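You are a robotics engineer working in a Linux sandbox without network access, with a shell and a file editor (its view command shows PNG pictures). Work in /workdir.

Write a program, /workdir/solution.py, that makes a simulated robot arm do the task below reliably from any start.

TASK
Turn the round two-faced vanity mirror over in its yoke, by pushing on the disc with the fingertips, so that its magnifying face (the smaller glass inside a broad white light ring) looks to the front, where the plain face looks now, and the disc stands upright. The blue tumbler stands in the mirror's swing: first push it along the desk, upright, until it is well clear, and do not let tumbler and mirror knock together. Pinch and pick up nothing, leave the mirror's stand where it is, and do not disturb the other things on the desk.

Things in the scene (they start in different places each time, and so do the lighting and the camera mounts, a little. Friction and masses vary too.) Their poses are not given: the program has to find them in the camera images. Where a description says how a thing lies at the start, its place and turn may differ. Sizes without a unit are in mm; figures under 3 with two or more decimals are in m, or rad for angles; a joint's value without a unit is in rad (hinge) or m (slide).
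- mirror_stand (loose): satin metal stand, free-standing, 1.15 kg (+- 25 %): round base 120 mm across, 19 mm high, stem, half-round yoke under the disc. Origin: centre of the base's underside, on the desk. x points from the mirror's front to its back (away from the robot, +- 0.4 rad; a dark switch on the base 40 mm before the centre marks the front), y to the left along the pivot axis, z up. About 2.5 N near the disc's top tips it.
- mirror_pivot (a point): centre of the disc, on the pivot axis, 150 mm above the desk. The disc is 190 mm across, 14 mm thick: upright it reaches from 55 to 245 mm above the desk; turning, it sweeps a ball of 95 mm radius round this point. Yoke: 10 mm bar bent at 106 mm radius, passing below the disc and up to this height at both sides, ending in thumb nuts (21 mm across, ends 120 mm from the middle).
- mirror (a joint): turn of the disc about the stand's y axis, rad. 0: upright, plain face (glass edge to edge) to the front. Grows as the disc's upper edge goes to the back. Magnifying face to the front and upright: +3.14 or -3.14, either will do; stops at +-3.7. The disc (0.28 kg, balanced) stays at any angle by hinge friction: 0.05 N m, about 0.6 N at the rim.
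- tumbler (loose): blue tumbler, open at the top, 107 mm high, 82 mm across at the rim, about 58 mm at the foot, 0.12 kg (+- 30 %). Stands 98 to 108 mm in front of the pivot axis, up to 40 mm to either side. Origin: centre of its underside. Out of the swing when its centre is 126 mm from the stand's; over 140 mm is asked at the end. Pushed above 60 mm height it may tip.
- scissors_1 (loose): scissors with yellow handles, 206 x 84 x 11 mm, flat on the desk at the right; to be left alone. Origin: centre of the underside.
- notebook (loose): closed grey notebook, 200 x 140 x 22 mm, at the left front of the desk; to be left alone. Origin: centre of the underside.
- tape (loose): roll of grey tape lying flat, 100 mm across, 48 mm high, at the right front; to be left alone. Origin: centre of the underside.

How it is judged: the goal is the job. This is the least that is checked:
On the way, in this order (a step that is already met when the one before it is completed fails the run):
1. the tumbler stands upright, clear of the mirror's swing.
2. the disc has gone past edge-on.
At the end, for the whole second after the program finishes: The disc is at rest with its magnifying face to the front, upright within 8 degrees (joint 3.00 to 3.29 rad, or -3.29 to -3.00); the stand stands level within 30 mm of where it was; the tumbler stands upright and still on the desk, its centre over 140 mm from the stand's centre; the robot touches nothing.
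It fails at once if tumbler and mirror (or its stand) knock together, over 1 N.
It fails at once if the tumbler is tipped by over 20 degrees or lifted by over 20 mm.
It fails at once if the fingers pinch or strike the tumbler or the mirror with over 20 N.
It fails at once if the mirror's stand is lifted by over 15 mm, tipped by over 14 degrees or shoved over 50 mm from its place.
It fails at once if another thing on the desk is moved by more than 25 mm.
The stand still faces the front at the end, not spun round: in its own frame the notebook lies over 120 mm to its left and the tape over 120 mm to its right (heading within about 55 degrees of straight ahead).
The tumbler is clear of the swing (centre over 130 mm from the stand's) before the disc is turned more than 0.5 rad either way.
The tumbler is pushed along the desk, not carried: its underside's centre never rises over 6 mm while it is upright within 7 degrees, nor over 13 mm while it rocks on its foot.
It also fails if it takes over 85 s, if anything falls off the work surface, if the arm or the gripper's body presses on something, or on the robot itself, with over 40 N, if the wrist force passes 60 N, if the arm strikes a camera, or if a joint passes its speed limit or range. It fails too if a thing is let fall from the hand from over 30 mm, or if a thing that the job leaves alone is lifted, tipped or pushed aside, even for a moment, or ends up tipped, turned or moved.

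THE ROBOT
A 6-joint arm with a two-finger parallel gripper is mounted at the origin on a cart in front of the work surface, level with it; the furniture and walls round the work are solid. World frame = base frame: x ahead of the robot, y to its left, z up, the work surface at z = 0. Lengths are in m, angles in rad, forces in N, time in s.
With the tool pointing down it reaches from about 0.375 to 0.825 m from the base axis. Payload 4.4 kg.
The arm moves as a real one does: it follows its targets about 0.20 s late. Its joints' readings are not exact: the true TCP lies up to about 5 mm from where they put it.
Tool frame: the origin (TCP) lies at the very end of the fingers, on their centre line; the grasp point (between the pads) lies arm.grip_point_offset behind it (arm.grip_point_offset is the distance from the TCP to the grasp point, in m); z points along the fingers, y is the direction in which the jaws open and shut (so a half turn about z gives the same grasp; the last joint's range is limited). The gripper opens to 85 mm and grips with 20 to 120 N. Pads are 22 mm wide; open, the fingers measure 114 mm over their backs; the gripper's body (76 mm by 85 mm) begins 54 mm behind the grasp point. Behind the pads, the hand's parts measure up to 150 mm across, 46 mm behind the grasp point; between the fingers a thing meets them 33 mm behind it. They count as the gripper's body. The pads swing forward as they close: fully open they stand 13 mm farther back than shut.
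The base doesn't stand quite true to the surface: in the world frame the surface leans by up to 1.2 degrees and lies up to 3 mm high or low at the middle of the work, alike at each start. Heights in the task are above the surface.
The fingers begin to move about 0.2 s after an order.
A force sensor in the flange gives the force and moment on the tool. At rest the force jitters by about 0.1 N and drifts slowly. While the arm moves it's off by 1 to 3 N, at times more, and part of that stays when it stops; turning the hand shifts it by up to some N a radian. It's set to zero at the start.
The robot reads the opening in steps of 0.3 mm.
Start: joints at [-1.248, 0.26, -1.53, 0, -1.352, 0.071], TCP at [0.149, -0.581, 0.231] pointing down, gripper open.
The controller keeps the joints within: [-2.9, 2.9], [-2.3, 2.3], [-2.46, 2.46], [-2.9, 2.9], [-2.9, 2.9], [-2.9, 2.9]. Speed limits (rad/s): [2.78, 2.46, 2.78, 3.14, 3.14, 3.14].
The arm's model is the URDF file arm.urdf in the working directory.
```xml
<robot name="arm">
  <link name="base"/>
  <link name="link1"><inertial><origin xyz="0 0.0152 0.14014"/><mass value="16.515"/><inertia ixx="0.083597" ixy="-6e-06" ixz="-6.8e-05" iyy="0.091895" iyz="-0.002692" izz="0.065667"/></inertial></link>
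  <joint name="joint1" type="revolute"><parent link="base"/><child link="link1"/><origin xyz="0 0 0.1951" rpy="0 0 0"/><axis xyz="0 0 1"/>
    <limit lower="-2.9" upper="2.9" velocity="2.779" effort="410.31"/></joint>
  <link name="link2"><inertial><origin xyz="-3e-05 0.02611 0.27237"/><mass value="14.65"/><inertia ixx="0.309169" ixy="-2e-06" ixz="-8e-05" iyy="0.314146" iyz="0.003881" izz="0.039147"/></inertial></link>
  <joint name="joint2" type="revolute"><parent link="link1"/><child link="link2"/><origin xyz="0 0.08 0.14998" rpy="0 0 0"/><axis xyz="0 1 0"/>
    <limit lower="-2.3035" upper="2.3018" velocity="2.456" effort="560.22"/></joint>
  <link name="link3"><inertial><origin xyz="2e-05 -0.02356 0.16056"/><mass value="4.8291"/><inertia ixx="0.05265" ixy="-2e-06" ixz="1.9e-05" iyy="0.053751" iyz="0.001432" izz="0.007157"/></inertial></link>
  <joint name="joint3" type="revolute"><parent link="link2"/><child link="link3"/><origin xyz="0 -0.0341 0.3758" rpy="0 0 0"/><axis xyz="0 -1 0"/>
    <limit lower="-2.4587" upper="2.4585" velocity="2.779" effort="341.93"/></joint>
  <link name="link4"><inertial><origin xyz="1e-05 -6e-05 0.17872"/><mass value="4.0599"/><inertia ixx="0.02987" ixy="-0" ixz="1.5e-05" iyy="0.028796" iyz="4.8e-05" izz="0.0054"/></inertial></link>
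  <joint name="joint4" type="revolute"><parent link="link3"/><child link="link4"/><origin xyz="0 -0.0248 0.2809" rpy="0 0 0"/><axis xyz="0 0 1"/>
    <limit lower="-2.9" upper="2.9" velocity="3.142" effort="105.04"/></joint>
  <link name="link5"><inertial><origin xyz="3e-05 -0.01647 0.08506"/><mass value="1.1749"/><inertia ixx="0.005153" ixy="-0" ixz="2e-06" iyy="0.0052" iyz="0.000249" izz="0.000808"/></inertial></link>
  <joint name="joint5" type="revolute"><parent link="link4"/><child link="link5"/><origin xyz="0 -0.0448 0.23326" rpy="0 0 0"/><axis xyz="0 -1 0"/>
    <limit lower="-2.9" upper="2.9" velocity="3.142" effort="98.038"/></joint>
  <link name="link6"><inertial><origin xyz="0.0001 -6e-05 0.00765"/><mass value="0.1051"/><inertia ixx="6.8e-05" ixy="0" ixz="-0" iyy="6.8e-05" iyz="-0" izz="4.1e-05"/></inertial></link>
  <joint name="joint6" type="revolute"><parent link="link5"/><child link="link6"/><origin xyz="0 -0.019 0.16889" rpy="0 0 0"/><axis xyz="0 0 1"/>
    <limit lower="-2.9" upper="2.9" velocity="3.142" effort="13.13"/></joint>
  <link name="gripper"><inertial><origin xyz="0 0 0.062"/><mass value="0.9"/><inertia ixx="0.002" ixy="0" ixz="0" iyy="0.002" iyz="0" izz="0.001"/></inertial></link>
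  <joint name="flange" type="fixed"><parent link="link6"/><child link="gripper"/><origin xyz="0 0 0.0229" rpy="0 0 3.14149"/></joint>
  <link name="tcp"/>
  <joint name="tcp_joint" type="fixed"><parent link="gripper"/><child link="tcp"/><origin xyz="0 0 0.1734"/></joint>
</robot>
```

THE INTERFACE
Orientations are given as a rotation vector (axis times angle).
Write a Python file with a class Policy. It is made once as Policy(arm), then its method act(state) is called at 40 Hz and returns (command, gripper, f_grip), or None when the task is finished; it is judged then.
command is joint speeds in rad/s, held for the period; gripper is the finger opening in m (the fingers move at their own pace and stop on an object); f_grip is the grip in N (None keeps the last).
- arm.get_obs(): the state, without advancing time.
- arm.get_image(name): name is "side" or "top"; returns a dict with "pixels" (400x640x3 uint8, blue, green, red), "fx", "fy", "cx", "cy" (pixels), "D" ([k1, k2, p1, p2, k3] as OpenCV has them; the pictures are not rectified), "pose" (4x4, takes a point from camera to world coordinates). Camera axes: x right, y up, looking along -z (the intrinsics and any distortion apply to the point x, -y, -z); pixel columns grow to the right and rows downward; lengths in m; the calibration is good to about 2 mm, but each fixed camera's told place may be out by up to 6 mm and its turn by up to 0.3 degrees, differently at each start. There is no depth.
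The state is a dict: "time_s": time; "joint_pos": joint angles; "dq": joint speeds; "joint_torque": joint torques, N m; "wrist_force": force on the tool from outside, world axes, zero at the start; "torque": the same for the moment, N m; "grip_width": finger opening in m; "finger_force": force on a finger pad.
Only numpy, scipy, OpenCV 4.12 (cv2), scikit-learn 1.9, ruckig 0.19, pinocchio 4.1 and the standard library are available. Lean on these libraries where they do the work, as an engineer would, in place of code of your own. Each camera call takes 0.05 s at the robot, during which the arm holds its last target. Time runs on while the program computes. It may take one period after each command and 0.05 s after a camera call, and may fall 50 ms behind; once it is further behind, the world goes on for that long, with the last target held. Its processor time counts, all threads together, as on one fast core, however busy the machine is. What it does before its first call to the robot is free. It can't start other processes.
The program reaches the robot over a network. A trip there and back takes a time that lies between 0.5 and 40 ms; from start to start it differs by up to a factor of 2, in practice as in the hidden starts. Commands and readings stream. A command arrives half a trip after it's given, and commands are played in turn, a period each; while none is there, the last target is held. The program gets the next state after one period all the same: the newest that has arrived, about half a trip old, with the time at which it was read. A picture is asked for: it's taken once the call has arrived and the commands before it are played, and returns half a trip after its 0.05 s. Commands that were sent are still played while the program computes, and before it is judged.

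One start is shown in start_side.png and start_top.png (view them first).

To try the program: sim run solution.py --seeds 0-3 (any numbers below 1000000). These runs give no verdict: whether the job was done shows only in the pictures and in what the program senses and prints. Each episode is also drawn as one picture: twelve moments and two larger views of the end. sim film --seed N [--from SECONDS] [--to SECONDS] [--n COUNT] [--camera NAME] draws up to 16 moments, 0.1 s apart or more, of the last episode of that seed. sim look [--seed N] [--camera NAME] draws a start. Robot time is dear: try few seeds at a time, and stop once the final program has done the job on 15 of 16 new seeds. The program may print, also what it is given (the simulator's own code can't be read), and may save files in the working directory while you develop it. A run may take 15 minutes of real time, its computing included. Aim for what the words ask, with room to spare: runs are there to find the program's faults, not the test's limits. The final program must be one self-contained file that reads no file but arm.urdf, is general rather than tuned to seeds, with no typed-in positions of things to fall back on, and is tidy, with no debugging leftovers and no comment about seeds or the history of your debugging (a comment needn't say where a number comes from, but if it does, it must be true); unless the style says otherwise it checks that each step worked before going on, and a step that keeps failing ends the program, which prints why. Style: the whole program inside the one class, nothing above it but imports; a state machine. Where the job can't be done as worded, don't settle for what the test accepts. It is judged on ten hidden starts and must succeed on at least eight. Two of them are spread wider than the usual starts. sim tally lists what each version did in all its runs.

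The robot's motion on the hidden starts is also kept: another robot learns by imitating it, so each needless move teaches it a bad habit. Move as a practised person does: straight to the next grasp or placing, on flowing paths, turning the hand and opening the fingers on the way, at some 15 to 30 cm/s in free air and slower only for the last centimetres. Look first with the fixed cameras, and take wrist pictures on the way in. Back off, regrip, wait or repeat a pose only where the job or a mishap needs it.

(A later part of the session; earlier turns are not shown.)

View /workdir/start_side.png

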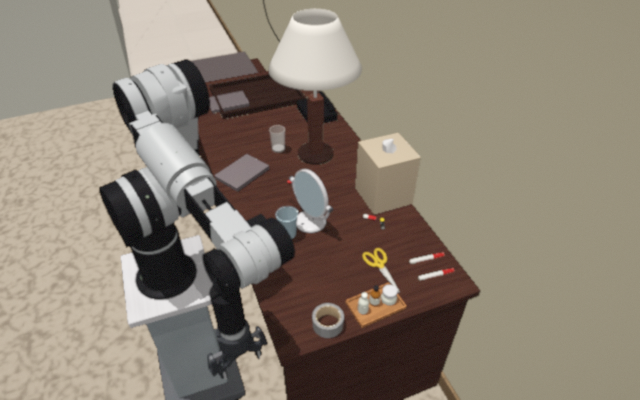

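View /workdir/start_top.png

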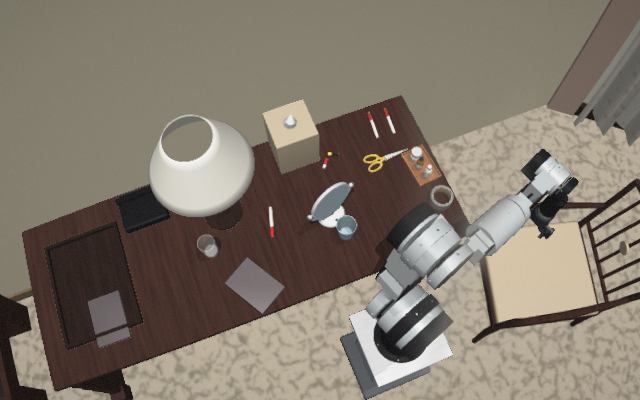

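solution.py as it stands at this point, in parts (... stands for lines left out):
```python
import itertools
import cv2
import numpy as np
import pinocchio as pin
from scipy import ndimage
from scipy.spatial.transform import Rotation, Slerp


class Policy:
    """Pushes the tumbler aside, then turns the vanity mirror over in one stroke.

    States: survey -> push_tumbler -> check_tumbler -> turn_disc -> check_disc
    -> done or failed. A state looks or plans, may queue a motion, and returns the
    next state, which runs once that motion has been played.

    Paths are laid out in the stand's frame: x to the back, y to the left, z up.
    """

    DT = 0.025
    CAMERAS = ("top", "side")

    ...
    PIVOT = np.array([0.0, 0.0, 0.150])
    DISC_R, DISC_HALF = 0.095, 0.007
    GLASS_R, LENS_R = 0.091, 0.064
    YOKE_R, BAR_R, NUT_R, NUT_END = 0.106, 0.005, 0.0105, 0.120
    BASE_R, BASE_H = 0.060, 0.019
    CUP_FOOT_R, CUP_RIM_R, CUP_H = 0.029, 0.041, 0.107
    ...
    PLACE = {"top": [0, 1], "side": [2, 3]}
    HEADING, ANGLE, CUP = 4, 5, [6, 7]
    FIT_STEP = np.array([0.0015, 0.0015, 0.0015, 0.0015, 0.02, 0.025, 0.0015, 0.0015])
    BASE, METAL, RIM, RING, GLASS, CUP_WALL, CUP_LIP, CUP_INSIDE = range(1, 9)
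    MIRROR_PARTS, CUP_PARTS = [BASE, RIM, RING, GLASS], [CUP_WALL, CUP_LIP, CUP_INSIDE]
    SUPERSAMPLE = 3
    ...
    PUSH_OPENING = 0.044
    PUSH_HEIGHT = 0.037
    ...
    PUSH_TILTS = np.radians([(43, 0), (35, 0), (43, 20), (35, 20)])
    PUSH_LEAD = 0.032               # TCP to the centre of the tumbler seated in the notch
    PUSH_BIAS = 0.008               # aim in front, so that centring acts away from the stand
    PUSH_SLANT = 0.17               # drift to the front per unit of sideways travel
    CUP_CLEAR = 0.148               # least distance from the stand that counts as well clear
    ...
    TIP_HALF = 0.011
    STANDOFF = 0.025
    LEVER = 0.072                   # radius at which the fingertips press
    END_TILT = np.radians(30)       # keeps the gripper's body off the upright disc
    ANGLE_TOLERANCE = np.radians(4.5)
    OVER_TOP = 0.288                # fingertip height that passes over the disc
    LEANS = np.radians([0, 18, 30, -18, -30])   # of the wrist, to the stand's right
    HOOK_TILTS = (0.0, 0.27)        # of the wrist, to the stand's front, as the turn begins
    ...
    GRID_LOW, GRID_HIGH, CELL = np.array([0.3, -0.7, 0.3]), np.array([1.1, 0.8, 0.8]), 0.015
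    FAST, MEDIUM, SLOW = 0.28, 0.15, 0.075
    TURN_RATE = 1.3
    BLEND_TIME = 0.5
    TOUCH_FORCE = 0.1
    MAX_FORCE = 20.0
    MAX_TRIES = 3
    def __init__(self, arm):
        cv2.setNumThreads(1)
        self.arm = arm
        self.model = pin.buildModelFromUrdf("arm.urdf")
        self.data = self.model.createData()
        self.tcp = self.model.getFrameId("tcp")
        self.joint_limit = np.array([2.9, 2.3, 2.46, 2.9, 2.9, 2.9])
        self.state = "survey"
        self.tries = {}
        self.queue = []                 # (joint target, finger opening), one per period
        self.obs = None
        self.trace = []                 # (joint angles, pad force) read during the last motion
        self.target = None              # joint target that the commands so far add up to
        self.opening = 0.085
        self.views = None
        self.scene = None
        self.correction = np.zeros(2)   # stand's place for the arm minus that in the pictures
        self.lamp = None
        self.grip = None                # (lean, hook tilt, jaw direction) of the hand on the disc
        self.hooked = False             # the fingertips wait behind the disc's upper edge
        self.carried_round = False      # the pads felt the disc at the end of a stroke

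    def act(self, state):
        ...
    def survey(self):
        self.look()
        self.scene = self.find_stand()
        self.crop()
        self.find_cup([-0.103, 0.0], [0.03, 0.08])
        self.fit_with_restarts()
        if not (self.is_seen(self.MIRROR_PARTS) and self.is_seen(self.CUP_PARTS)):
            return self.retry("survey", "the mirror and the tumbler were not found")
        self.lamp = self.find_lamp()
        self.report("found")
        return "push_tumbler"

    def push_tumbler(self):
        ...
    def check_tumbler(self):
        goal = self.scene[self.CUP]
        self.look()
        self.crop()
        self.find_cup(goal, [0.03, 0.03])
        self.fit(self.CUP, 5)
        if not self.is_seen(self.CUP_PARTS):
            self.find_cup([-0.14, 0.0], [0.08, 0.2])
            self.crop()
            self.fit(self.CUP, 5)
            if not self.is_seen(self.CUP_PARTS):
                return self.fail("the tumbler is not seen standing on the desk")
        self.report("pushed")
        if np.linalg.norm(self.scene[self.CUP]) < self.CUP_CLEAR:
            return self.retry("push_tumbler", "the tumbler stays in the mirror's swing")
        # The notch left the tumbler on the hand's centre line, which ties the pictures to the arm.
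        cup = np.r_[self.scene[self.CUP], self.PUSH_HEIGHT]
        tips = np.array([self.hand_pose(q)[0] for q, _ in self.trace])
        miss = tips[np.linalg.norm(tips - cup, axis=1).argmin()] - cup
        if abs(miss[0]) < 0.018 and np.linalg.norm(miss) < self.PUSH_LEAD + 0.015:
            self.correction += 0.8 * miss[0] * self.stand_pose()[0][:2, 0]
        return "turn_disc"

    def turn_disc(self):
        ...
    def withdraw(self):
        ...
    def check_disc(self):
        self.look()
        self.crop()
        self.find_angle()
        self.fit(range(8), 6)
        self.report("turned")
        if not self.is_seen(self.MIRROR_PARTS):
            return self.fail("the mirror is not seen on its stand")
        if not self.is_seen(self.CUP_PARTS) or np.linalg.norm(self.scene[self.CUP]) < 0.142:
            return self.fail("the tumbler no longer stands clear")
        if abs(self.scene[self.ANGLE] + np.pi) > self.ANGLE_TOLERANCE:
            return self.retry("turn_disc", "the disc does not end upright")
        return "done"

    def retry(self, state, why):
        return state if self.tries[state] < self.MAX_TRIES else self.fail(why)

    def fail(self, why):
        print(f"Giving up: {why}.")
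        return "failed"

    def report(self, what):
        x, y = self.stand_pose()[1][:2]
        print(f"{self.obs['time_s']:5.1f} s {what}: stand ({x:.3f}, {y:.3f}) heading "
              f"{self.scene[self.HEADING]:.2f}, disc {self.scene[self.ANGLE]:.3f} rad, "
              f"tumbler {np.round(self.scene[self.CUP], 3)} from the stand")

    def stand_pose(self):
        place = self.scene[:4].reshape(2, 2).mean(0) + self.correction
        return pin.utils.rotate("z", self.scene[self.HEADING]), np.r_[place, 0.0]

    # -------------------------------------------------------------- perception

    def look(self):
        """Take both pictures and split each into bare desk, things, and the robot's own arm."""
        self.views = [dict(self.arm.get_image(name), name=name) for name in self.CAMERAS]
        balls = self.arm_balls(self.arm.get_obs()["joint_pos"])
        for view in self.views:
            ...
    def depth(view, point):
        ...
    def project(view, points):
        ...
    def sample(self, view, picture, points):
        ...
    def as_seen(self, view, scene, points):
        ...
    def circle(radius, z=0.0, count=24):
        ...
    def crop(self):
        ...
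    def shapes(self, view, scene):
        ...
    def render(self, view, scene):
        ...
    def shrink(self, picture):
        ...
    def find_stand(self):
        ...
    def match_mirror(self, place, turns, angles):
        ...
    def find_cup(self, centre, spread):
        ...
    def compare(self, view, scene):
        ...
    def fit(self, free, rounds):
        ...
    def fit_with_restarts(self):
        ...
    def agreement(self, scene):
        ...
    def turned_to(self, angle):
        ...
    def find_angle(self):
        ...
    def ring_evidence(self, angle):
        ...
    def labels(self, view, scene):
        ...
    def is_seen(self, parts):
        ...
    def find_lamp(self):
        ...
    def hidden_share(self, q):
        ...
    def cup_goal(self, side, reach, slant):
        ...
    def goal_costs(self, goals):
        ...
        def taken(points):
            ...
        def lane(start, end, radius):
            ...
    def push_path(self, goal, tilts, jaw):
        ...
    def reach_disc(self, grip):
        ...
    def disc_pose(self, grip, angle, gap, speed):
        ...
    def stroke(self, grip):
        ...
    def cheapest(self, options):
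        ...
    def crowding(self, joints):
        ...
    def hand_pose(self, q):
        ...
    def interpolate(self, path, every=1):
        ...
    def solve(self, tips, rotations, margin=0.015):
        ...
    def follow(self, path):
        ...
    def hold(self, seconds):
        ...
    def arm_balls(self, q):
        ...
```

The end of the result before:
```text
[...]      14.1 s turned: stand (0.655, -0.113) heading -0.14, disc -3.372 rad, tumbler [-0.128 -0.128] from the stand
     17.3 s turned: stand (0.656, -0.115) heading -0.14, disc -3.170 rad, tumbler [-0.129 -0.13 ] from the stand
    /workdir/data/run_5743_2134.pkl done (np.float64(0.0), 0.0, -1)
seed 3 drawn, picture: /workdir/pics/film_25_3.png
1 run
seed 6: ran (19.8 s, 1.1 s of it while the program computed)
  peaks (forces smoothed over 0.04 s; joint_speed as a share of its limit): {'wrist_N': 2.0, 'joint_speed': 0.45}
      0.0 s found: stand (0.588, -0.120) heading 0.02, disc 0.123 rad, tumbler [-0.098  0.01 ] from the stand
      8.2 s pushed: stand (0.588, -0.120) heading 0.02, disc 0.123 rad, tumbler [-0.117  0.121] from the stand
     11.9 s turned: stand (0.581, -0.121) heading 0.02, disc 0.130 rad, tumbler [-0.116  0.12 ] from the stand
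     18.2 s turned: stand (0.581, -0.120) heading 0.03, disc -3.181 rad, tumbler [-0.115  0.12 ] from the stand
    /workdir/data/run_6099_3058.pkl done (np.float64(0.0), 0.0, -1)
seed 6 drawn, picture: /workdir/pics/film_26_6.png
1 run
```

```bash
cd /workdir; python - <<'E'
s=open('solution.py').read()
s=s.replace('''        self.lamp = self.find_lamp()
''','''        self.lamp = self.find_lamp()
        self.home = self.stand_place()
''').replace('''        self.lamp = None
''','''        self.lamp = None
        self.home = None                # where the stand was first seen
''')
a=s.index('    def report('); b=s.index('    # -------------------------------------------------------------- perception')
s=s[:a]+'''    def report(self, step):
        print(f"{step}: disc at {self.scene[self.ANGLE]:.2f} rad, tumbler "
              f"{1000 * np.linalg.norm(self.scene[self.CUP]):.0f} mm from the stand, stand "
              f"{1000 * np.linalg.norm(self.stand_place() - self.home):.0f} mm from its place.")

    def stand_place(self):
        """The stand's place in the pictures, averaged over the cameras."""
        return self.scene[:4].reshape(2, 2).mean(0)

    def stand_pose(self):
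        """Rotation and origin of the stand's frame, for the arm."""
        origin = np.r_[self.stand_place() + self.correction, 0.0]
        return pin.utils.rotate("z", self.scene[self.HEADING]), origin

'''+s[b:]
s=s.replace('report("found")','report("Found")').replace('report("pushed")','report("Pushed")').replace('report("turned")','report("Turned")')
s=s.replace('''        if not self.is_seen(self.CUP_PARTS) or np''','''        if np.linalg.norm(self.stand_place() - self.home) > 0.025:
            return self.fail("the stand has been moved")
        if not self.is_seen(self.CUP_PARTS) or np''')
s=s.replace('''    States: survey -> push_tumbler -> check_tumbler -> turn_disc -> check_disc
    -> done or failed. A state looks or plans, may queue a motion, and returns the
    next state, which runs once that motion has been played.
''','''    States: survey -> push_tumbler -> check_tumbler -> turn_disc -> withdraw ->
    check_disc -> done. A check that is not met sends its step back for another try,
    or leads to failed. A state looks or plans, may queue a motion, and returns the
    next state, which runs once that motion has been played.
''')
open('solution.py','w').write(s)
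E
cat solution.py; awk 'length>110' solution.py
```

```text
import itertools

import cv2
import numpy as np
import pinocchio as pin
from scipy import ndimage
from scipy.spatial.transform import Rotation, Slerp


class Policy:
    """Pushes the tumbler aside, then turns the vanity mirror over in one stroke.

    States: survey -> push_tumbler -> check_tumbler -> turn_disc -> withdraw ->
    check_disc -> done. A check that is not met sends its step back for another try,
    or leads to failed. A state looks or plans, may queue a motion, and returns the
    next state, which runs once that motion has been played.

    Paths are laid out in the stand's frame: x to the back, y to the left, z up.
    """

    DT = 0.025
    CAMERAS = ("top", "side")

    # The things.
    PIVOT = np.array([0.0, 0.0, 0.150])
    DISC_R, DISC_HALF = 0.095, 0.007
    GLASS_R, LENS_R = 0.091, 0.064
    YOKE_R, BAR_R, NUT_R, NUT_END = 0.106, 0.005, 0.0105, 0.120
    BASE_R, BASE_H = 0.060, 0.019
    CUP_FOOT_R, CUP_RIM_R, CUP_H = 0.029, 0.041, 0.107

    # The scene vector: the stand's place as each camera sees it (their told poses
    # disagree), its heading, the disc's angle, the tumbler in the stand's frame.
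    PLACE = {"top": [0, 1], "side": [2, 3]}
    HEADING, ANGLE, CUP = 4, 5, [6, 7]
    FIT_STEP = np.array([0.0015, 0.0015, 0.0015, 0.0015, 0.02, 0.025, 0.0015, 0.0015])
    BASE, METAL, RIM, RING, GLASS, CUP_WALL, CUP_LIP, CUP_INSIDE = range(1, 9)
    MIRROR_PARTS, CUP_PARTS = [BASE, RIM, RING, GLASS], [CUP_WALL, CUP_LIP, CUP_INSIDE]
    SUPERSAMPLE = 3

    # Pushing the tumbler: the part-open fingers form a notch that centres it.
    PUSH_OPENING = 0.044
    PUSH_HEIGHT = 0.037
    # (tilt back along the push, tilt to the stand's front), the handiest first. The first
    # tilt keeps the gripper's body off the overhanging rim.
    PUSH_TILTS = np.radians([(43, 0), (35, 0), (43, 20), (35, 20)])
    PUSH_LEAD = 0.032               # TCP to the centre of the tumbler seated in the notch
    PUSH_BIAS = 0.008               # aim in front, so that centring acts away from the stand
    PUSH_SLANT = 0.17               # drift to the front per unit of sideways travel
    CUP_CLEAR = 0.148               # least distance from the stand that counts as well clear

    # Turning the disc with the shut fingertips.
    TIP_HALF = 0.011
    STANDOFF = 0.025
    LEVER = 0.072                   # radius at which the fingertips press
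    END_TILT = np.radians(30)       # keeps the gripper's body off the upright disc
    ANGLE_TOLERANCE = np.radians(4.5)
    OVER_TOP = 0.288                # fingertip height that passes over the disc
    LEANS = np.radians([0, 18, 30, -18, -30])   # of the wrist, to the stand's right
    HOOK_TILTS = (0.0, 0.27)        # of the wrist, to the stand's front, as the turn begins

    # Grid over the desk in which the lamp shade is sought.
    GRID_LOW, GRID_HIGH, CELL = np.array([0.3, -0.7, 0.3]), np.array([1.1, 0.8, 0.8]), 0.015

    FAST, MEDIUM, SLOW = 0.28, 0.15, 0.075
    TURN_RATE = 1.3
    BLEND_TIME = 0.5
    TOUCH_FORCE = 0.1
    MAX_FORCE = 20.0
    MAX_TRIES = 3

    def __init__(self, arm):
        cv2.setNumThreads(1)
        self.arm = arm
        self.model = pin.buildModelFromUrdf("arm.urdf")
        self.data = self.model.createData()
        self.tcp = self.model.getFrameId("tcp")
        self.joint_limit = np.array([2.9, 2.3, 2.46, 2.9, 2.9, 2.9])
        self.state = "survey"
        self.tries = {}
        self.queue = []                 # (joint target, finger opening), one per period
        self.obs = None
        self.trace = []                 # (joint angles, pad force) read during the last motion
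        self.target = None              # joint target that the commands so far add up to
        self.opening = 0.085
        self.views = None
        self.scene = None
        self.correction = np.zeros(2)   # stand's place for the arm minus that in the pictures
        self.lamp = None
        self.home = None                # where the stand was first seen
        self.grip = None                # (lean, hook tilt, jaw direction) of the hand on the disc
        self.hooked = False             # the fingertips wait behind the disc's upper edge
        self.carried_round = False      # the pads felt the disc at the end of a stroke

    def act(self, state):
        self.obs = state
        self.trace.append((np.array(state["joint_pos"], float), state["finger_force"]))
        if self.target is None:
            self.target = np.array(state["joint_pos"], float)
        if np.linalg.norm(state["wrist_force"]) > self.MAX_FORCE:
            self.queue, self.state = [], self.fail("the hand ran into something")
        while not self.queue:
            if self.state in ("done", "failed"):
                return None
            self.tries[self.state] = self.tries.get(self.state, 0) + 1
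            self.state = getattr(self, self.state)()
        q, self.opening = self.queue.pop(0)
        command = (q - self.target) / self.DT
        self.target = q
        return command, self.opening, 20.0

    # ------------------------------------------------------------------ states

    def survey(self):
        self.look()
        self.scene = self.find_stand()
        self.crop()
        self.find_cup([-0.103, 0.0], [0.03, 0.08])
        self.fit_with_restarts()
        if not (self.is_seen(self.MIRROR_PARTS) and self.is_seen(self.CUP_PARTS)):
            return self.retry("survey", "the mirror and the tumbler were not found")
        self.lamp = self.find_lamp()
        self.home = self.stand_place()
        self.report("Found")
        return "push_tumbler"

    def push_tumbler(self):
        """Push the tumbler to the handier free side, and carry on to behind the disc's top."""
        lead_in = self.reach_disc(self.grip)[-2::-1] if self.hooked else []
        goals = [self.cup_goal(side, reach, slant) for side in (1, -1)
                 for reach in (0.122, 0.150) for slant in (self.PUSH_SLANT, 0.0)]
        pushes = []
        for cost, goal in zip(self.goal_costs(goals), goals):
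            for (rank, tilts), jaw in itertools.product(enumerate(self.PUSH_TILTS), (1, -1)):
                pushes.append((4 * cost + 0.8 * rank, goal, lead_in + self.push_path(goal, tilts, jaw)))
        push = self.cheapest(pushes)
        if push is None:
            return self.fail("there is no free and reachable way to push the tumbler")
        goal, path = push
        turn = self.cheapest([(6 * grip[1] + abs(grip[0]), grip, path + self.reach_disc(grip) + self.stroke(grip))
                              for grip in itertools.product(self.LEANS, self.HOOK_TILTS, (1, -1))])
        if turn is None or not self.follow(path + self.reach_disc(turn[0])):
            return self.fail("the disc is out of reach")
        self.scene[self.CUP], self.grip, self.hooked = goal, turn[0], True
        return "check_tumbler"

    def check_tumbler(self):
        goal = self.scene[self.CUP]
        self.look()
        self.crop()
        self.find_cup(goal, [0.03, 0.03])
        self.fit(self.CUP, 5)
        if not self.is_seen(self.CUP_PARTS):
            self.find_cup([-0.14, 0.0], [0.08, 0.2])
            self.crop()
            self.fit(self.CUP, 5)
            if not self.is_seen(self.CUP_PARTS):
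                return self.fail("the tumbler is not seen standing on the desk")
        self.report("Pushed")
        if np.linalg.norm(self.scene[self.CUP]) < self.CUP_CLEAR:
            return self.retry("push_tumbler", "the tumbler stays in the mirror's swing")
        # The notch left the tumbler on the hand's centre line, which ties the pictures to the arm.
        cup = np.r_[self.scene[self.CUP], self.PUSH_HEIGHT]
        tips = np.array([self.hand_pose(q)[0] for q, _ in self.trace])
        miss = tips[np.linalg.norm(tips - cup, axis=1).argmin()] - cup
        if abs(miss[0]) < 0.018 and np.linalg.norm(miss) < self.PUSH_LEAD + 0.015:
            self.correction += 0.8 * miss[0] * self.stand_pose()[0][:2, 0]
        return "turn_disc"

    def turn_disc(self):
        """Press the disc round to upright from wherever it is, then draw the hand back."""
        lead_in = [] if self.hooked else self.reach_disc(self.grip)
        if not self.follow(lead_in + self.stroke(self.grip)):
            return self.fail("the disc is out of reach")
        self.hooked = False
        self.hold(0.1)
        return "withdraw"

    def withdraw(self):
        """Draw the hand back no further than it takes for a camera to see the whole disc."""
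        self.carried_round |= max(force for _, force in self.trace[-20:]) > self.TOUCH_FORCE
        tip, rotation = self.hand_pose(self.target)
        options = []
        for rise, aside in itertools.product((0.07, 0.13), (0.0, -0.06, 0.06, -0.12, 0.12)):
            clear = tip - 0.035 * rotation[:, 2] - [0.008, 0, 0]
            end = clear + [-0.035 - 0.2 * abs(aside), aside, rise]
            relaxed = self.disc_pose(self.grip, -2.0, 0.0, self.FAST)[1]
            path = [(clear, rotation, self.MEDIUM, 0.0), (end, relaxed, self.FAST, 0.0)]
            joints = self.solve(*self.interpolate(path, 8)[:2])
            if joints is not None:
                options.append((self.hidden_share(joints[-1]) + 2 * np.linalg.norm(end - tip)
                                + self.crowding(joints), path))
        if not options or not self.follow(min(options, key=lambda option: option[0])[1]):
            return self.fail("the hand cannot be drawn back")
        self.hold(0.2)
        return "check_disc"

    def check_disc(self):
        self.look()
        self.crop()
        self.find_angle()
        self.fit(range(8), 6)
        self.report("Turned")
        if not self.is_seen(self.MIRROR_PARTS):
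            return self.fail("the mirror is not seen on its stand")
        if np.linalg.norm(self.stand_place() - self.home) > 0.025:
            return self.fail("the stand has been moved")
        if not self.is_seen(self.CUP_PARTS) or np.linalg.norm(self.scene[self.CUP]) < 0.142:
            return self.fail("the tumbler no longer stands clear")
        if abs(self.scene[self.ANGLE] + np.pi) > self.ANGLE_TOLERANCE:
            return self.retry("turn_disc", "the disc does not end upright")
        return "done"

    def retry(self, state, why):
        return state if self.tries[state] < self.MAX_TRIES else self.fail(why)

    def fail(self, why):
        print(f"Giving up: {why}.")
        return "failed"

    def report(self, step):
        print(f"{step}: disc at {self.scene[self.ANGLE]:.2f} rad, tumbler "
              f"{1000 * np.linalg.norm(self.scene[self.CUP]):.0f} mm from the stand, stand "
              f"{1000 * np.linalg.norm(self.stand_place() - self.home):.0f} mm from its place.")

    def stand_place(self):
        """The stand's place in the pictures, averaged over the cameras."""
        return self.scene[:4].reshape(2, 2).mean(0)

    def stand_pose(self):
        """Rotation and origin of the stand's frame, for the arm."""
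        origin = np.r_[self.stand_place() + self.correction, 0.0]
        return pin.utils.rotate("z", self.scene[self.HEADING]), origin

    # -------------------------------------------------------------- perception

    def look(self):
        """Take both pictures and split each into bare desk, things, and the robot's own arm."""
        self.views = [dict(self.arm.get_image(name), name=name) for name in self.CAMERAS]
        balls = self.arm_balls(self.arm.get_obs()["joint_pos"])
        for view in self.views:
            pixels = view["pixels"].astype(np.float32)
            b, g, r = cv2.split(cv2.GaussianBlur(pixels, (0, 0), 1.0))
            wood = (r - g > 0.1 * r) & (r - g > 1.5 * (g - b)) & (r < 2.2 * g)
            wood &= g < 2.0 * np.median(g[::4, ::4][wood[::4, ::4]])
            share = wood.astype(np.float32)
            desk = cv2.blur(pixels * share[..., None], (61, 61))
            desk /= cv2.blur(share, (61, 61))[..., None] + 1e-4
            seen = np.ones(wood.shape, np.uint8)
            for ball, (u, v) in zip(balls, self.project(view, balls[:, :3])):
                radius = view["fx"] * ball[3] / self.depth(view, ball[:3])
                cv2.circle(seen, (int(u), int(v)), int(radius) + 2, 0, -1)
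            view.update(pixels=pixels, wood=wood, desk=desk, seen=seen,
                        contrast=pixels[..., 0] - desk[..., 0])

    @staticmethod
    def depth(view, point):
        return (view["pose"][:3, 3] - point) @ view["pose"][:3, 2]

    @staticmethod
    def project(view, points):
        p = (points - view["pose"][:3, 3]) @ view["pose"][:3, :3]
        x, y = -p[..., 0] / p[..., 2], p[..., 1] / p[..., 2]
        k1, k2, p1, p2, k3 = view["D"]
        r2 = x * x + y * y
        gain = 1 + r2 * (k1 + r2 * (k2 + r2 * k3))
        u = x * gain + 2 * p1 * x * y + p2 * (r2 + 2 * x * x)
        v = y * gain + 2 * p2 * x * y + p1 * (r2 + 2 * y * y)
        return np.stack([view["fx"] * u + view["cx"], view["fy"] * v + view["cy"]], -1)

    def sample(self, view, picture, points):
        uv = np.rint(self.project(view, points)).astype(int)
        return picture[uv[..., 1].clip(0, picture.shape[0] - 1),
                       uv[..., 0].clip(0, picture.shape[1] - 1)]

    def as_seen(self, view, scene, points):
        """Stand-frame points in the world as this camera has it."""
        rotation = pin.utils.rotate("z", scene[self.HEADING])
        return points @ rotation.T + np.r_[scene[self.PLACE[view["name"]]], 0.0]

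    @staticmethod
    def circle(radius, z=0.0, count=24):
        t = np.arange(count) * 2 * np.pi / count
        return np.c_[radius * np.cos(t), radius * np.sin(t), np.full(count, z)]

    def crop(self):
        """Give each view a window round the mirror and the tumbler."""
        cup = np.r_[self.scene[self.CUP], 0.0]
        bounds = np.vstack([self.circle(0.10), self.circle(0.135, 0.15), self.circle(0.07, 0.25),
                            cup + self.circle(0.08), cup + self.circle(0.09, self.CUP_H)])
        for view in self.views:
            uv = self.project(view, self.as_seen(view, self.scene, bounds))
            size = view["wood"].shape[::-1]
            (u0, v0), (u1, v1) = np.clip([uv.min(0), uv.max(0)], 0, size).astype(int)
            view["window"] = np.s_[v0:v1, u0:u1]

    def shapes(self, view, scene):
        """The model as (label, convex point set) in painting order, far to near."""
        rotation = pin.utils.rotate("z", scene[self.HEADING])
        eye = (view["pose"][:3, 3] - np.r_[scene[self.PLACE[view["name"]]], 0.0]) @ rotation
        unit = self.circle(1.0)
        tilt = pin.utils.rotate("y", scene[self.ANGLE])
        ring, back = unit[:, [2, 0, 1]] @ tilt.T, tilt[:, 0]
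        magnifying = (eye - self.PIVOT) @ back > 0
        half = back * self.DISC_HALF * (1 if magnifying else -1)
        face, rim = self.PIVOT + half, self.DISC_R * ring
        disc = [(self.RIM, np.vstack([face + rim, self.PIVOT - half + rim]))]
        if magnifying:
            disc.append((self.RING, face + self.GLASS_R * ring))
< truncated lines 310-491 >
...cene)[s // 2::s, s // 2::s])

    def is_seen(self, parts):
        """Whether the visible pixels of these parts do stand out from the desk."""
        hits = []
        for view in self.views:
            window = view["window"]
            inside = np.isin(self.labels(view, self.scene), parts) & (view["seen"][window] > 0)
            hits.append(view["contrast"][window][inside] > 12)
        hits = np.concatenate(hits)
        return len(hits) > 100 and hits.mean() > 0.8

    def find_lamp(self):
        """The lamp shade as a stack of discs (x, y, z, radius): the largest upright round body
        within what both cameras show lighter than the walls."""
        axes = [np.arange(low, high, self.CELL) for low, high in zip(self.GRID_LOW, self.GRID_HIGH)]
        cells = np.stack(np.meshgrid(*axes, indexing="ij"), -1)
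        filled = np.ones(cells.shape[:3], bool)
        for view in self.views:
            blue = cv2.blur(view["pixels"][..., 0], (3, 3))
            wall = np.percentile(blue[~view["wood"] & (view["seen"] > 0)][::7], 30)
            light = ((blue > 1.15 * wall) & (view["seen"] > 0)).astype(np.uint8)
            light = cv2.morphologyEx(light, cv2.MORPH_OPEN, np.ones((3, 3)))
            outline = np.zeros_like(light)
            for blob in cv2.findContours(light, cv2.RETR_EXTERNAL, cv2.CHAIN_APPROX_SIMPLE)[0]:
                hull = cv2.convexHull(blob)
                if 2000 < cv2.contourArea(hull) < 15000:    # neither small things nor the floor
                    cv2.fillConvexPoly(outline, hull, 1)
            filled &= self.sample(view, outline, cells) > 0
        inside = ndimage.distance_transform_edt(np.pad(filled, 1), [self.CELL, self.CELL, 1.0])[1:-1, 1:-1, 1:-1]
        axis = np.unravel_index((inside ** 2).sum(2).argmax(), inside.shape[:2])
        discs = np.c_[cells[axis], inside[axis]]
        return discs[discs[:, 3] > 0.05]

    def hidden_share(self, q):
        """How much of the disc, and of the tumbler, the arm hides from the better camera."""
        balls = self.arm_balls(q)
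        disc = self.PIVOT + self.circle(0.11, count=12)[:, [2, 0, 1]]
        cup = np.r_[self.scene[self.CUP], 0.0] + self.circle(0.03, 0.08, 6)
        shares = []
        for view in self.views:
            uv = self.project(view, self.as_seen(view, self.scene, np.vstack([disc, cup])))
            gaps = np.linalg.norm(uv[:, None] - self.project(view, balls[:, :3]), axis=2)
            hidden = (gaps < view["fx"] * balls[:, 3] / self.depth(view, balls[:, :3])).any(1)
            shares.append([hidden[:len(disc)].mean(), hidden[len(disc):].mean()])
        return np.min(shares, axis=0).sum() + 0.2 * np.max(shares, axis=0)[0]

    # ---------------------------------------------------------------- planning
    # A waypoint is (fingertip, hand rotation or None for "on the way", speed, opening).

    def cup_goal(self, side, reach, slant):
        x, y = self.scene[self.CUP]
        travel = max(reach - side * y, 0.04)
        return np.array([x - self.PUSH_BIAS - slant * travel, y + side * travel])

    def goal_costs(self, goals):
        """Rate each goal by the hand's travel and by what lies on the desk along the push."""
        cup, tip = self.scene[self.CUP], self.hand_pose(self.target)[0]
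        masks = []
        for view in self.views:
            own = np.zeros_like(view["seen"])
            own[view["window"]] = cv2.dilate(self.labels(view, self.scene), np.ones((9, 9)))
            masks.append((view["seen"] > 0) & (own == 0))

        def taken(points):
            """Shares of desk points that hold something, and that no camera sees."""
            bare, shown = np.zeros((2, len(points)), bool)
            for view, mask in zip(self.views, masks):
                world = self.as_seen(view, self.scene, points)
                bare |= self.sample(view, view["wood"] & mask, world)
                shown |= self.sample(view, mask, world)
            return np.mean(shown & ~bare), np.mean(~shown)

        def lane(start, end, radius):
            outline = np.vstack([self.circle(radius, count=16), self.circle(radius / 2, count=6)])
            return (np.linspace(np.r_[start, 0], np.r_[end, 0], 8)[:, None] + outline).reshape(-1, 3)

        costs = []
        for goal in goals:
            behind = np.array([0, -np.sign(goal[1] - cup[1])])
            hand = taken(lane(cup + 0.05 * behind, cup + 0.09 * behind, 0.04))[0]
            near, unseen = taken(lane((cup + goal) / 2, goal, 0.06))
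            struck = taken(lane(cup, goal, 0.036))[0]
            travel = np.linalg.norm(cup + 0.15 * behind - tip[:2]) + 2 * np.linalg.norm(goal - cup)
            cost = travel + 8 * near + 3 * hand + 0.2 * unseen + 2 * (goal[0] - cup[0])
            costs.append(cost if struck < 0.02 else np.inf)
        return costs

    def push_path(self, goal, tilts, jaw):
        """Come down beside the tumbler, push it to the goal, and rise away from it."""
        x, y = self.scene[self.CUP]
        side = np.sign(goal[1] - y)
        along = np.array([0, side * np.sin(tilts[0]), -np.cos(tilts[0])])
        rotation = pin.utils.rotate("y", -tilts[1]) @ np.c_[np.cross([jaw, 0, 0], along), [jaw, 0, 0], along]
        touch = np.array([x - self.PUSH_BIAS, y - side * self.PUSH_LEAD, self.PUSH_HEIGHT])
        end = np.array([goal[0], goal[1] - side * self.PUSH_LEAD, self.PUSH_HEIGHT])
        entry = touch + [-0.015, -side * 0.06, 0.07]
        width, path = self.PUSH_OPENING, []
        tip = self.hand_pose(self.target)[0]
        if side * (tip[1] - y) > 0.1:
            # Cross over the tumbler with the wrist low and to the front.
            crossing = pin.utils.rotate("y", -0.35) @ rotation
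            path += [(np.array([x - 0.04, y + side * 0.08, 0.17]), None, self.FAST, width),
                     (np.array([x - 0.04, y - side * 0.06, 0.15]), crossing, self.FAST, width),
                     (entry + [-0.01, -side * 0.005, 0], None, self.FAST, width)]
        else:
            path += [(entry + [-0.03, -side * 0.06, 0.06], None, self.FAST, width),
                     (entry, rotation, self.FAST, width)]
        return path + [(touch + [0, -side * 0.028, 0.002], rotation, self.MEDIUM, width),
                       (touch, rotation, self.SLOW, width),
                       (end + [0, side * 0.008, 0], rotation, self.SLOW, width),
                       (end + [0, -side * 0.012, 0.004], rotation, self.SLOW, width),
                       (end + [0, -side * 0.05, 0.05], rotation, self.MEDIUM, width)]

    def reach_disc(self, grip):
        """From in front of the mirror to just off the magnifying face, over the top if need be."""
        angle = self.scene[self.ANGLE]
        ready = self.disc_pose(grip, angle, self.STANDOFF, self.MEDIUM)
        if angle < -2.4:
            return [ready]
        x = ready[0][0]
        return [(np.array([-0.125, 0.0, 0.20]), None, self.FAST, 0.0),
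                (np.array([min(-0.07, x - 0.02), 0.0, self.OVER_TOP - 0.005]), None, self.FAST, 0.0),
                (np.array([x + 0.003, 0.0, self.OVER_TOP]), ready[1], self.FAST, 0.0), ready]

    def disc_pose(self, grip, angle, gap, speed):
        """Waypoint a gap off the magnifying face of the disc at this angle.

        The fingers press on the half that began on top, or on the other half if the disc
        has gone too far. The hand tilts as the disc comes round, to stay clear of it.
        """
        lean, hook_tilt, jaw = grip
        lever = -self.LEVER if self.scene[self.ANGLE] < -np.pi else self.LEVER
        tilt = np.interp(angle, [-np.pi, 0.0, 0.5], [-self.END_TILT, -hook_tilt, 0.2 - hook_tilt])
        rotation = pin.utils.rotate("x", lean) @ pin.utils.rotate("y", tilt) @ np.diag([-jaw, jaw, -1.0])
        normal, _, up = pin.utils.rotate("y", angle).T
        overhang = (self.DISC_R - self.LEVER) * np.tan(max(angle - tilt, 0.0))
        stand_off = self.DISC_HALF + self.TIP_HALF * abs(rotation[:, 0] @ normal) + overhang + gap
        aside = [0, -0.03 * np.sin(lean), 0]
        return self.PIVOT + lever * up + stand_off * normal + aside, rotation, speed, 0.0

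    def stroke(self, grip):
        """The arc that carries the disc from its angle to upright; slow at both ends."""
        start = self.scene[self.ANGLE]
        angles = np.linspace(start, -np.pi, 2 + int(abs(start + np.pi) / 0.15))
        return [self.disc_pose(grip, angle, 0.0,
                               self.SLOW if min(start - angle, angle + np.pi) < 0.25 else 0.11)
                for angle in angles]

    def cheapest(self, options):
        """Of (cost, name, path) options, the (name, path) that is in reach and costs least once
        joint travel, a nearly straight wrist and nearness to the lamp are added; or None."""
        least, best = np.inf, None
        for cost, name, path in sorted(options, key=lambda option: option[0]):
            if cost >= least:
                break
            joints = self.solve(*self.interpolate(path, 10)[:2], margin=0.05)
            if joints is not None:
                cost += np.abs(np.diff(joints, axis=0)).sum(0) @ [1, 1, 1, 0.5, 0.5, 0.3]
                cost += 10 * max(0.4 - np.abs(joints[:, 4]).min(), 0) + self.crowding(joints)
                if cost < least:
                    least, best = cost, (name, path)
        return best

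    def crowding(self, joints):
        """A charge that grows as the arm comes within 8 cm of the lamp shade."""
        balls = np.vstack([self.arm_balls(q) for q in joints[::-2]])
        apart = balls[:, None, :3] - self.lamp[:, :3]
        across = np.maximum(np.hypot(apart[..., 0], apart[..., 1]) - self.lamp[:, 3], 0)
        room = (np.hypot(across, apart[..., 2]) - balls[:, 3:]).min(initial=1.0)
        return 1000 * max(0.08 - room, 0) ** 2

    # ------------------------------------------------------------------ motion

    def hand_pose(self, q):
        """Fingertip and hand rotation in the stand's frame."""
        pin.framesForwardKinematics(self.model, self.data, q)
        tool, (rotation, place) = self.data.oMf[self.tcp], self.stand_pose()
        return (tool.translation - place) @ rotation, rotation.T @ tool.rotation

    def interpolate(self, path, every=1):
        """Fingertips, rotations and openings in time, from the present target along the
        waypoints. A moving average rounds the corners and ramps the speed."""
        path = [(*self.hand_pose(self.target), 0.0, self.opening)] + path
        tips = np.array([waypoint[0] for waypoint in path])
        spans = np.linalg.norm(np.diff(tips, axis=0), axis=1) / [w[2] for w in path[1:]] + 1e-4
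        keys = [i for i, waypoint in enumerate(path) if waypoint[1] is not None]
        rotations = Rotation.from_matrix([path[i][1] for i in keys])
        for i, j, turn in zip(keys, keys[1:], (rotations[:-1].inv() * rotations[1:]).magnitude()):
            spans[i:j] *= max(1.0, turn / self.TURN_RATE / spans[i:j].sum())
        knots = np.r_[0, np.cumsum(spans)]
        window = np.hanning(int(self.BLEND_TIME / self.DT) + 1)
        times = np.arange(-self.BLEND_TIME, knots[-1] + self.BLEND_TIME + self.DT, self.DT).clip(0, knots[-1])
        quats = Slerp(knots[keys], rotations)(times).as_quat()
        quats[1:] *= np.cumprod(np.sign((quats[1:] * quats[:-1]).sum(1)))[:, None]
        columns = [np.interp(times, knots, column) for column in tips.T] + list(quats.T)
        smooth = np.array([np.convolve(c, window / window.sum(), "valid") for c in columns]).T
        openings = np.array([w[3] for w in path])[np.searchsorted(knots, times[len(window) // 2:])]
        pick = np.arange(len(smooth) - 1, 0, -every)[::-1]
        return smooth[pick, :3], Rotation.from_quat(smooth[pick, 3:]).as_matrix(), openings[pick]

    def solve(self, tips, rotations, margin=0.015):
        """Joint angles that track the poses on from the present target, or None."""
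        rotation, place = self.stand_pose()
        q, joints = self.target, []
        for tip, hand in zip(tips @ rotation.T + place, rotation @ rotations):
            goal = pin.SE3(hand, tip)
            for _ in range(12):
                jacobian = pin.computeFrameJacobian(self.model, self.data, q, self.tcp)
                pin.framesForwardKinematics(self.model, self.data, q)
                error = pin.log6(self.data.oMf[self.tcp].actInv(goal)).vector
                step = np.linalg.solve(jacobian.T @ jacobian + 1e-7 * np.eye(6), jacobian.T @ error)
                q = q + step * min(1.0, 0.4 / (np.abs(step).max() + 1e-9))
                if error @ error < 1e-5:
                    break
            else:
                return None
            if (np.abs(q) > self.joint_limit - margin).any():
                return None
            joints.append(q)
        return np.array(joints)

    def follow(self, path):
        """Queue the motion along a path, slowed if a joint would be hurried; False if out of reach."""
        tips, rotations, openings = self.interpolate(path)
        joints = self.solve(tips, rotations)
        if joints is None:
            return False
        joints = np.vstack([self.target, joints])
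        haste = (np.abs(np.diff(joints, axis=0)) / self.DT / self.model.velocityLimit).max() / 0.7
        ticks = np.linspace(0, len(tips), int(len(tips) * max(haste, 1.0)) + 1)[1:]
        joints = np.array([np.interp(ticks, np.arange(len(joints)), column) for column in joints.T]).T
        self.trace = []
        self.queue = list(zip(joints, openings[np.ceil(ticks).astype(int) - 1]))
        return True

    def hold(self, seconds):
        """Let the arm catch up with the end of the queued motion."""
        self.queue += self.queue[-1:] * int(round(seconds / self.DT))

    def arm_balls(self, q):
        """Balls (x, y, z, radius) that cover the arm and the hand."""
        pin.framesForwardKinematics(self.model, self.data, np.asarray(q, float))
        joints, tool = self.data.oMi, self.data.oMf[self.tcp]
        links = [(joints[2], [0, 0.03, 0], [0, 0.04, 0.376], 0.075),
                 (joints[3], [0, 0.01, 0], [0, 0.095, 0], 0.095),
                 (joints[4], [0, 0, -0.28], [0, 0, -0.03], 0.065),
                 (joints[4], [0, 0, 0], [0, 0, 0.2], 0.045),
                 (joints[5], [0, 0, 0], [0, 0.105, 0], 0.06),
                 (tool, [0, 0, -0.36], [0, 0, -0.10], 0.045),
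                 (tool, [0, -0.04, -0.085], [0, 0.04, -0.085], 0.032),
                 (tool, [0, 0, -0.05], [0, 0, -0.01], 0.022)]
        share = np.linspace(0, 1, 7)[:, None]
        return np.vstack([np.c_[((1 - share) * a + share * b) @ frame.rotation.T + frame.translation,
                                np.full(7, radius)] for frame, a, b, radius in links])
        turn = self.cheapest([(6 * grip[1] + abs(grip[0]), grip, path + self.reach_disc(grip) + self.stroke(grip))
        inside = ndimage.distance_transform_edt(np.pad(filled, 1), [self.CELL, self.CELL, 1.0])[1:-1, 1:-1, 1:-1]
```

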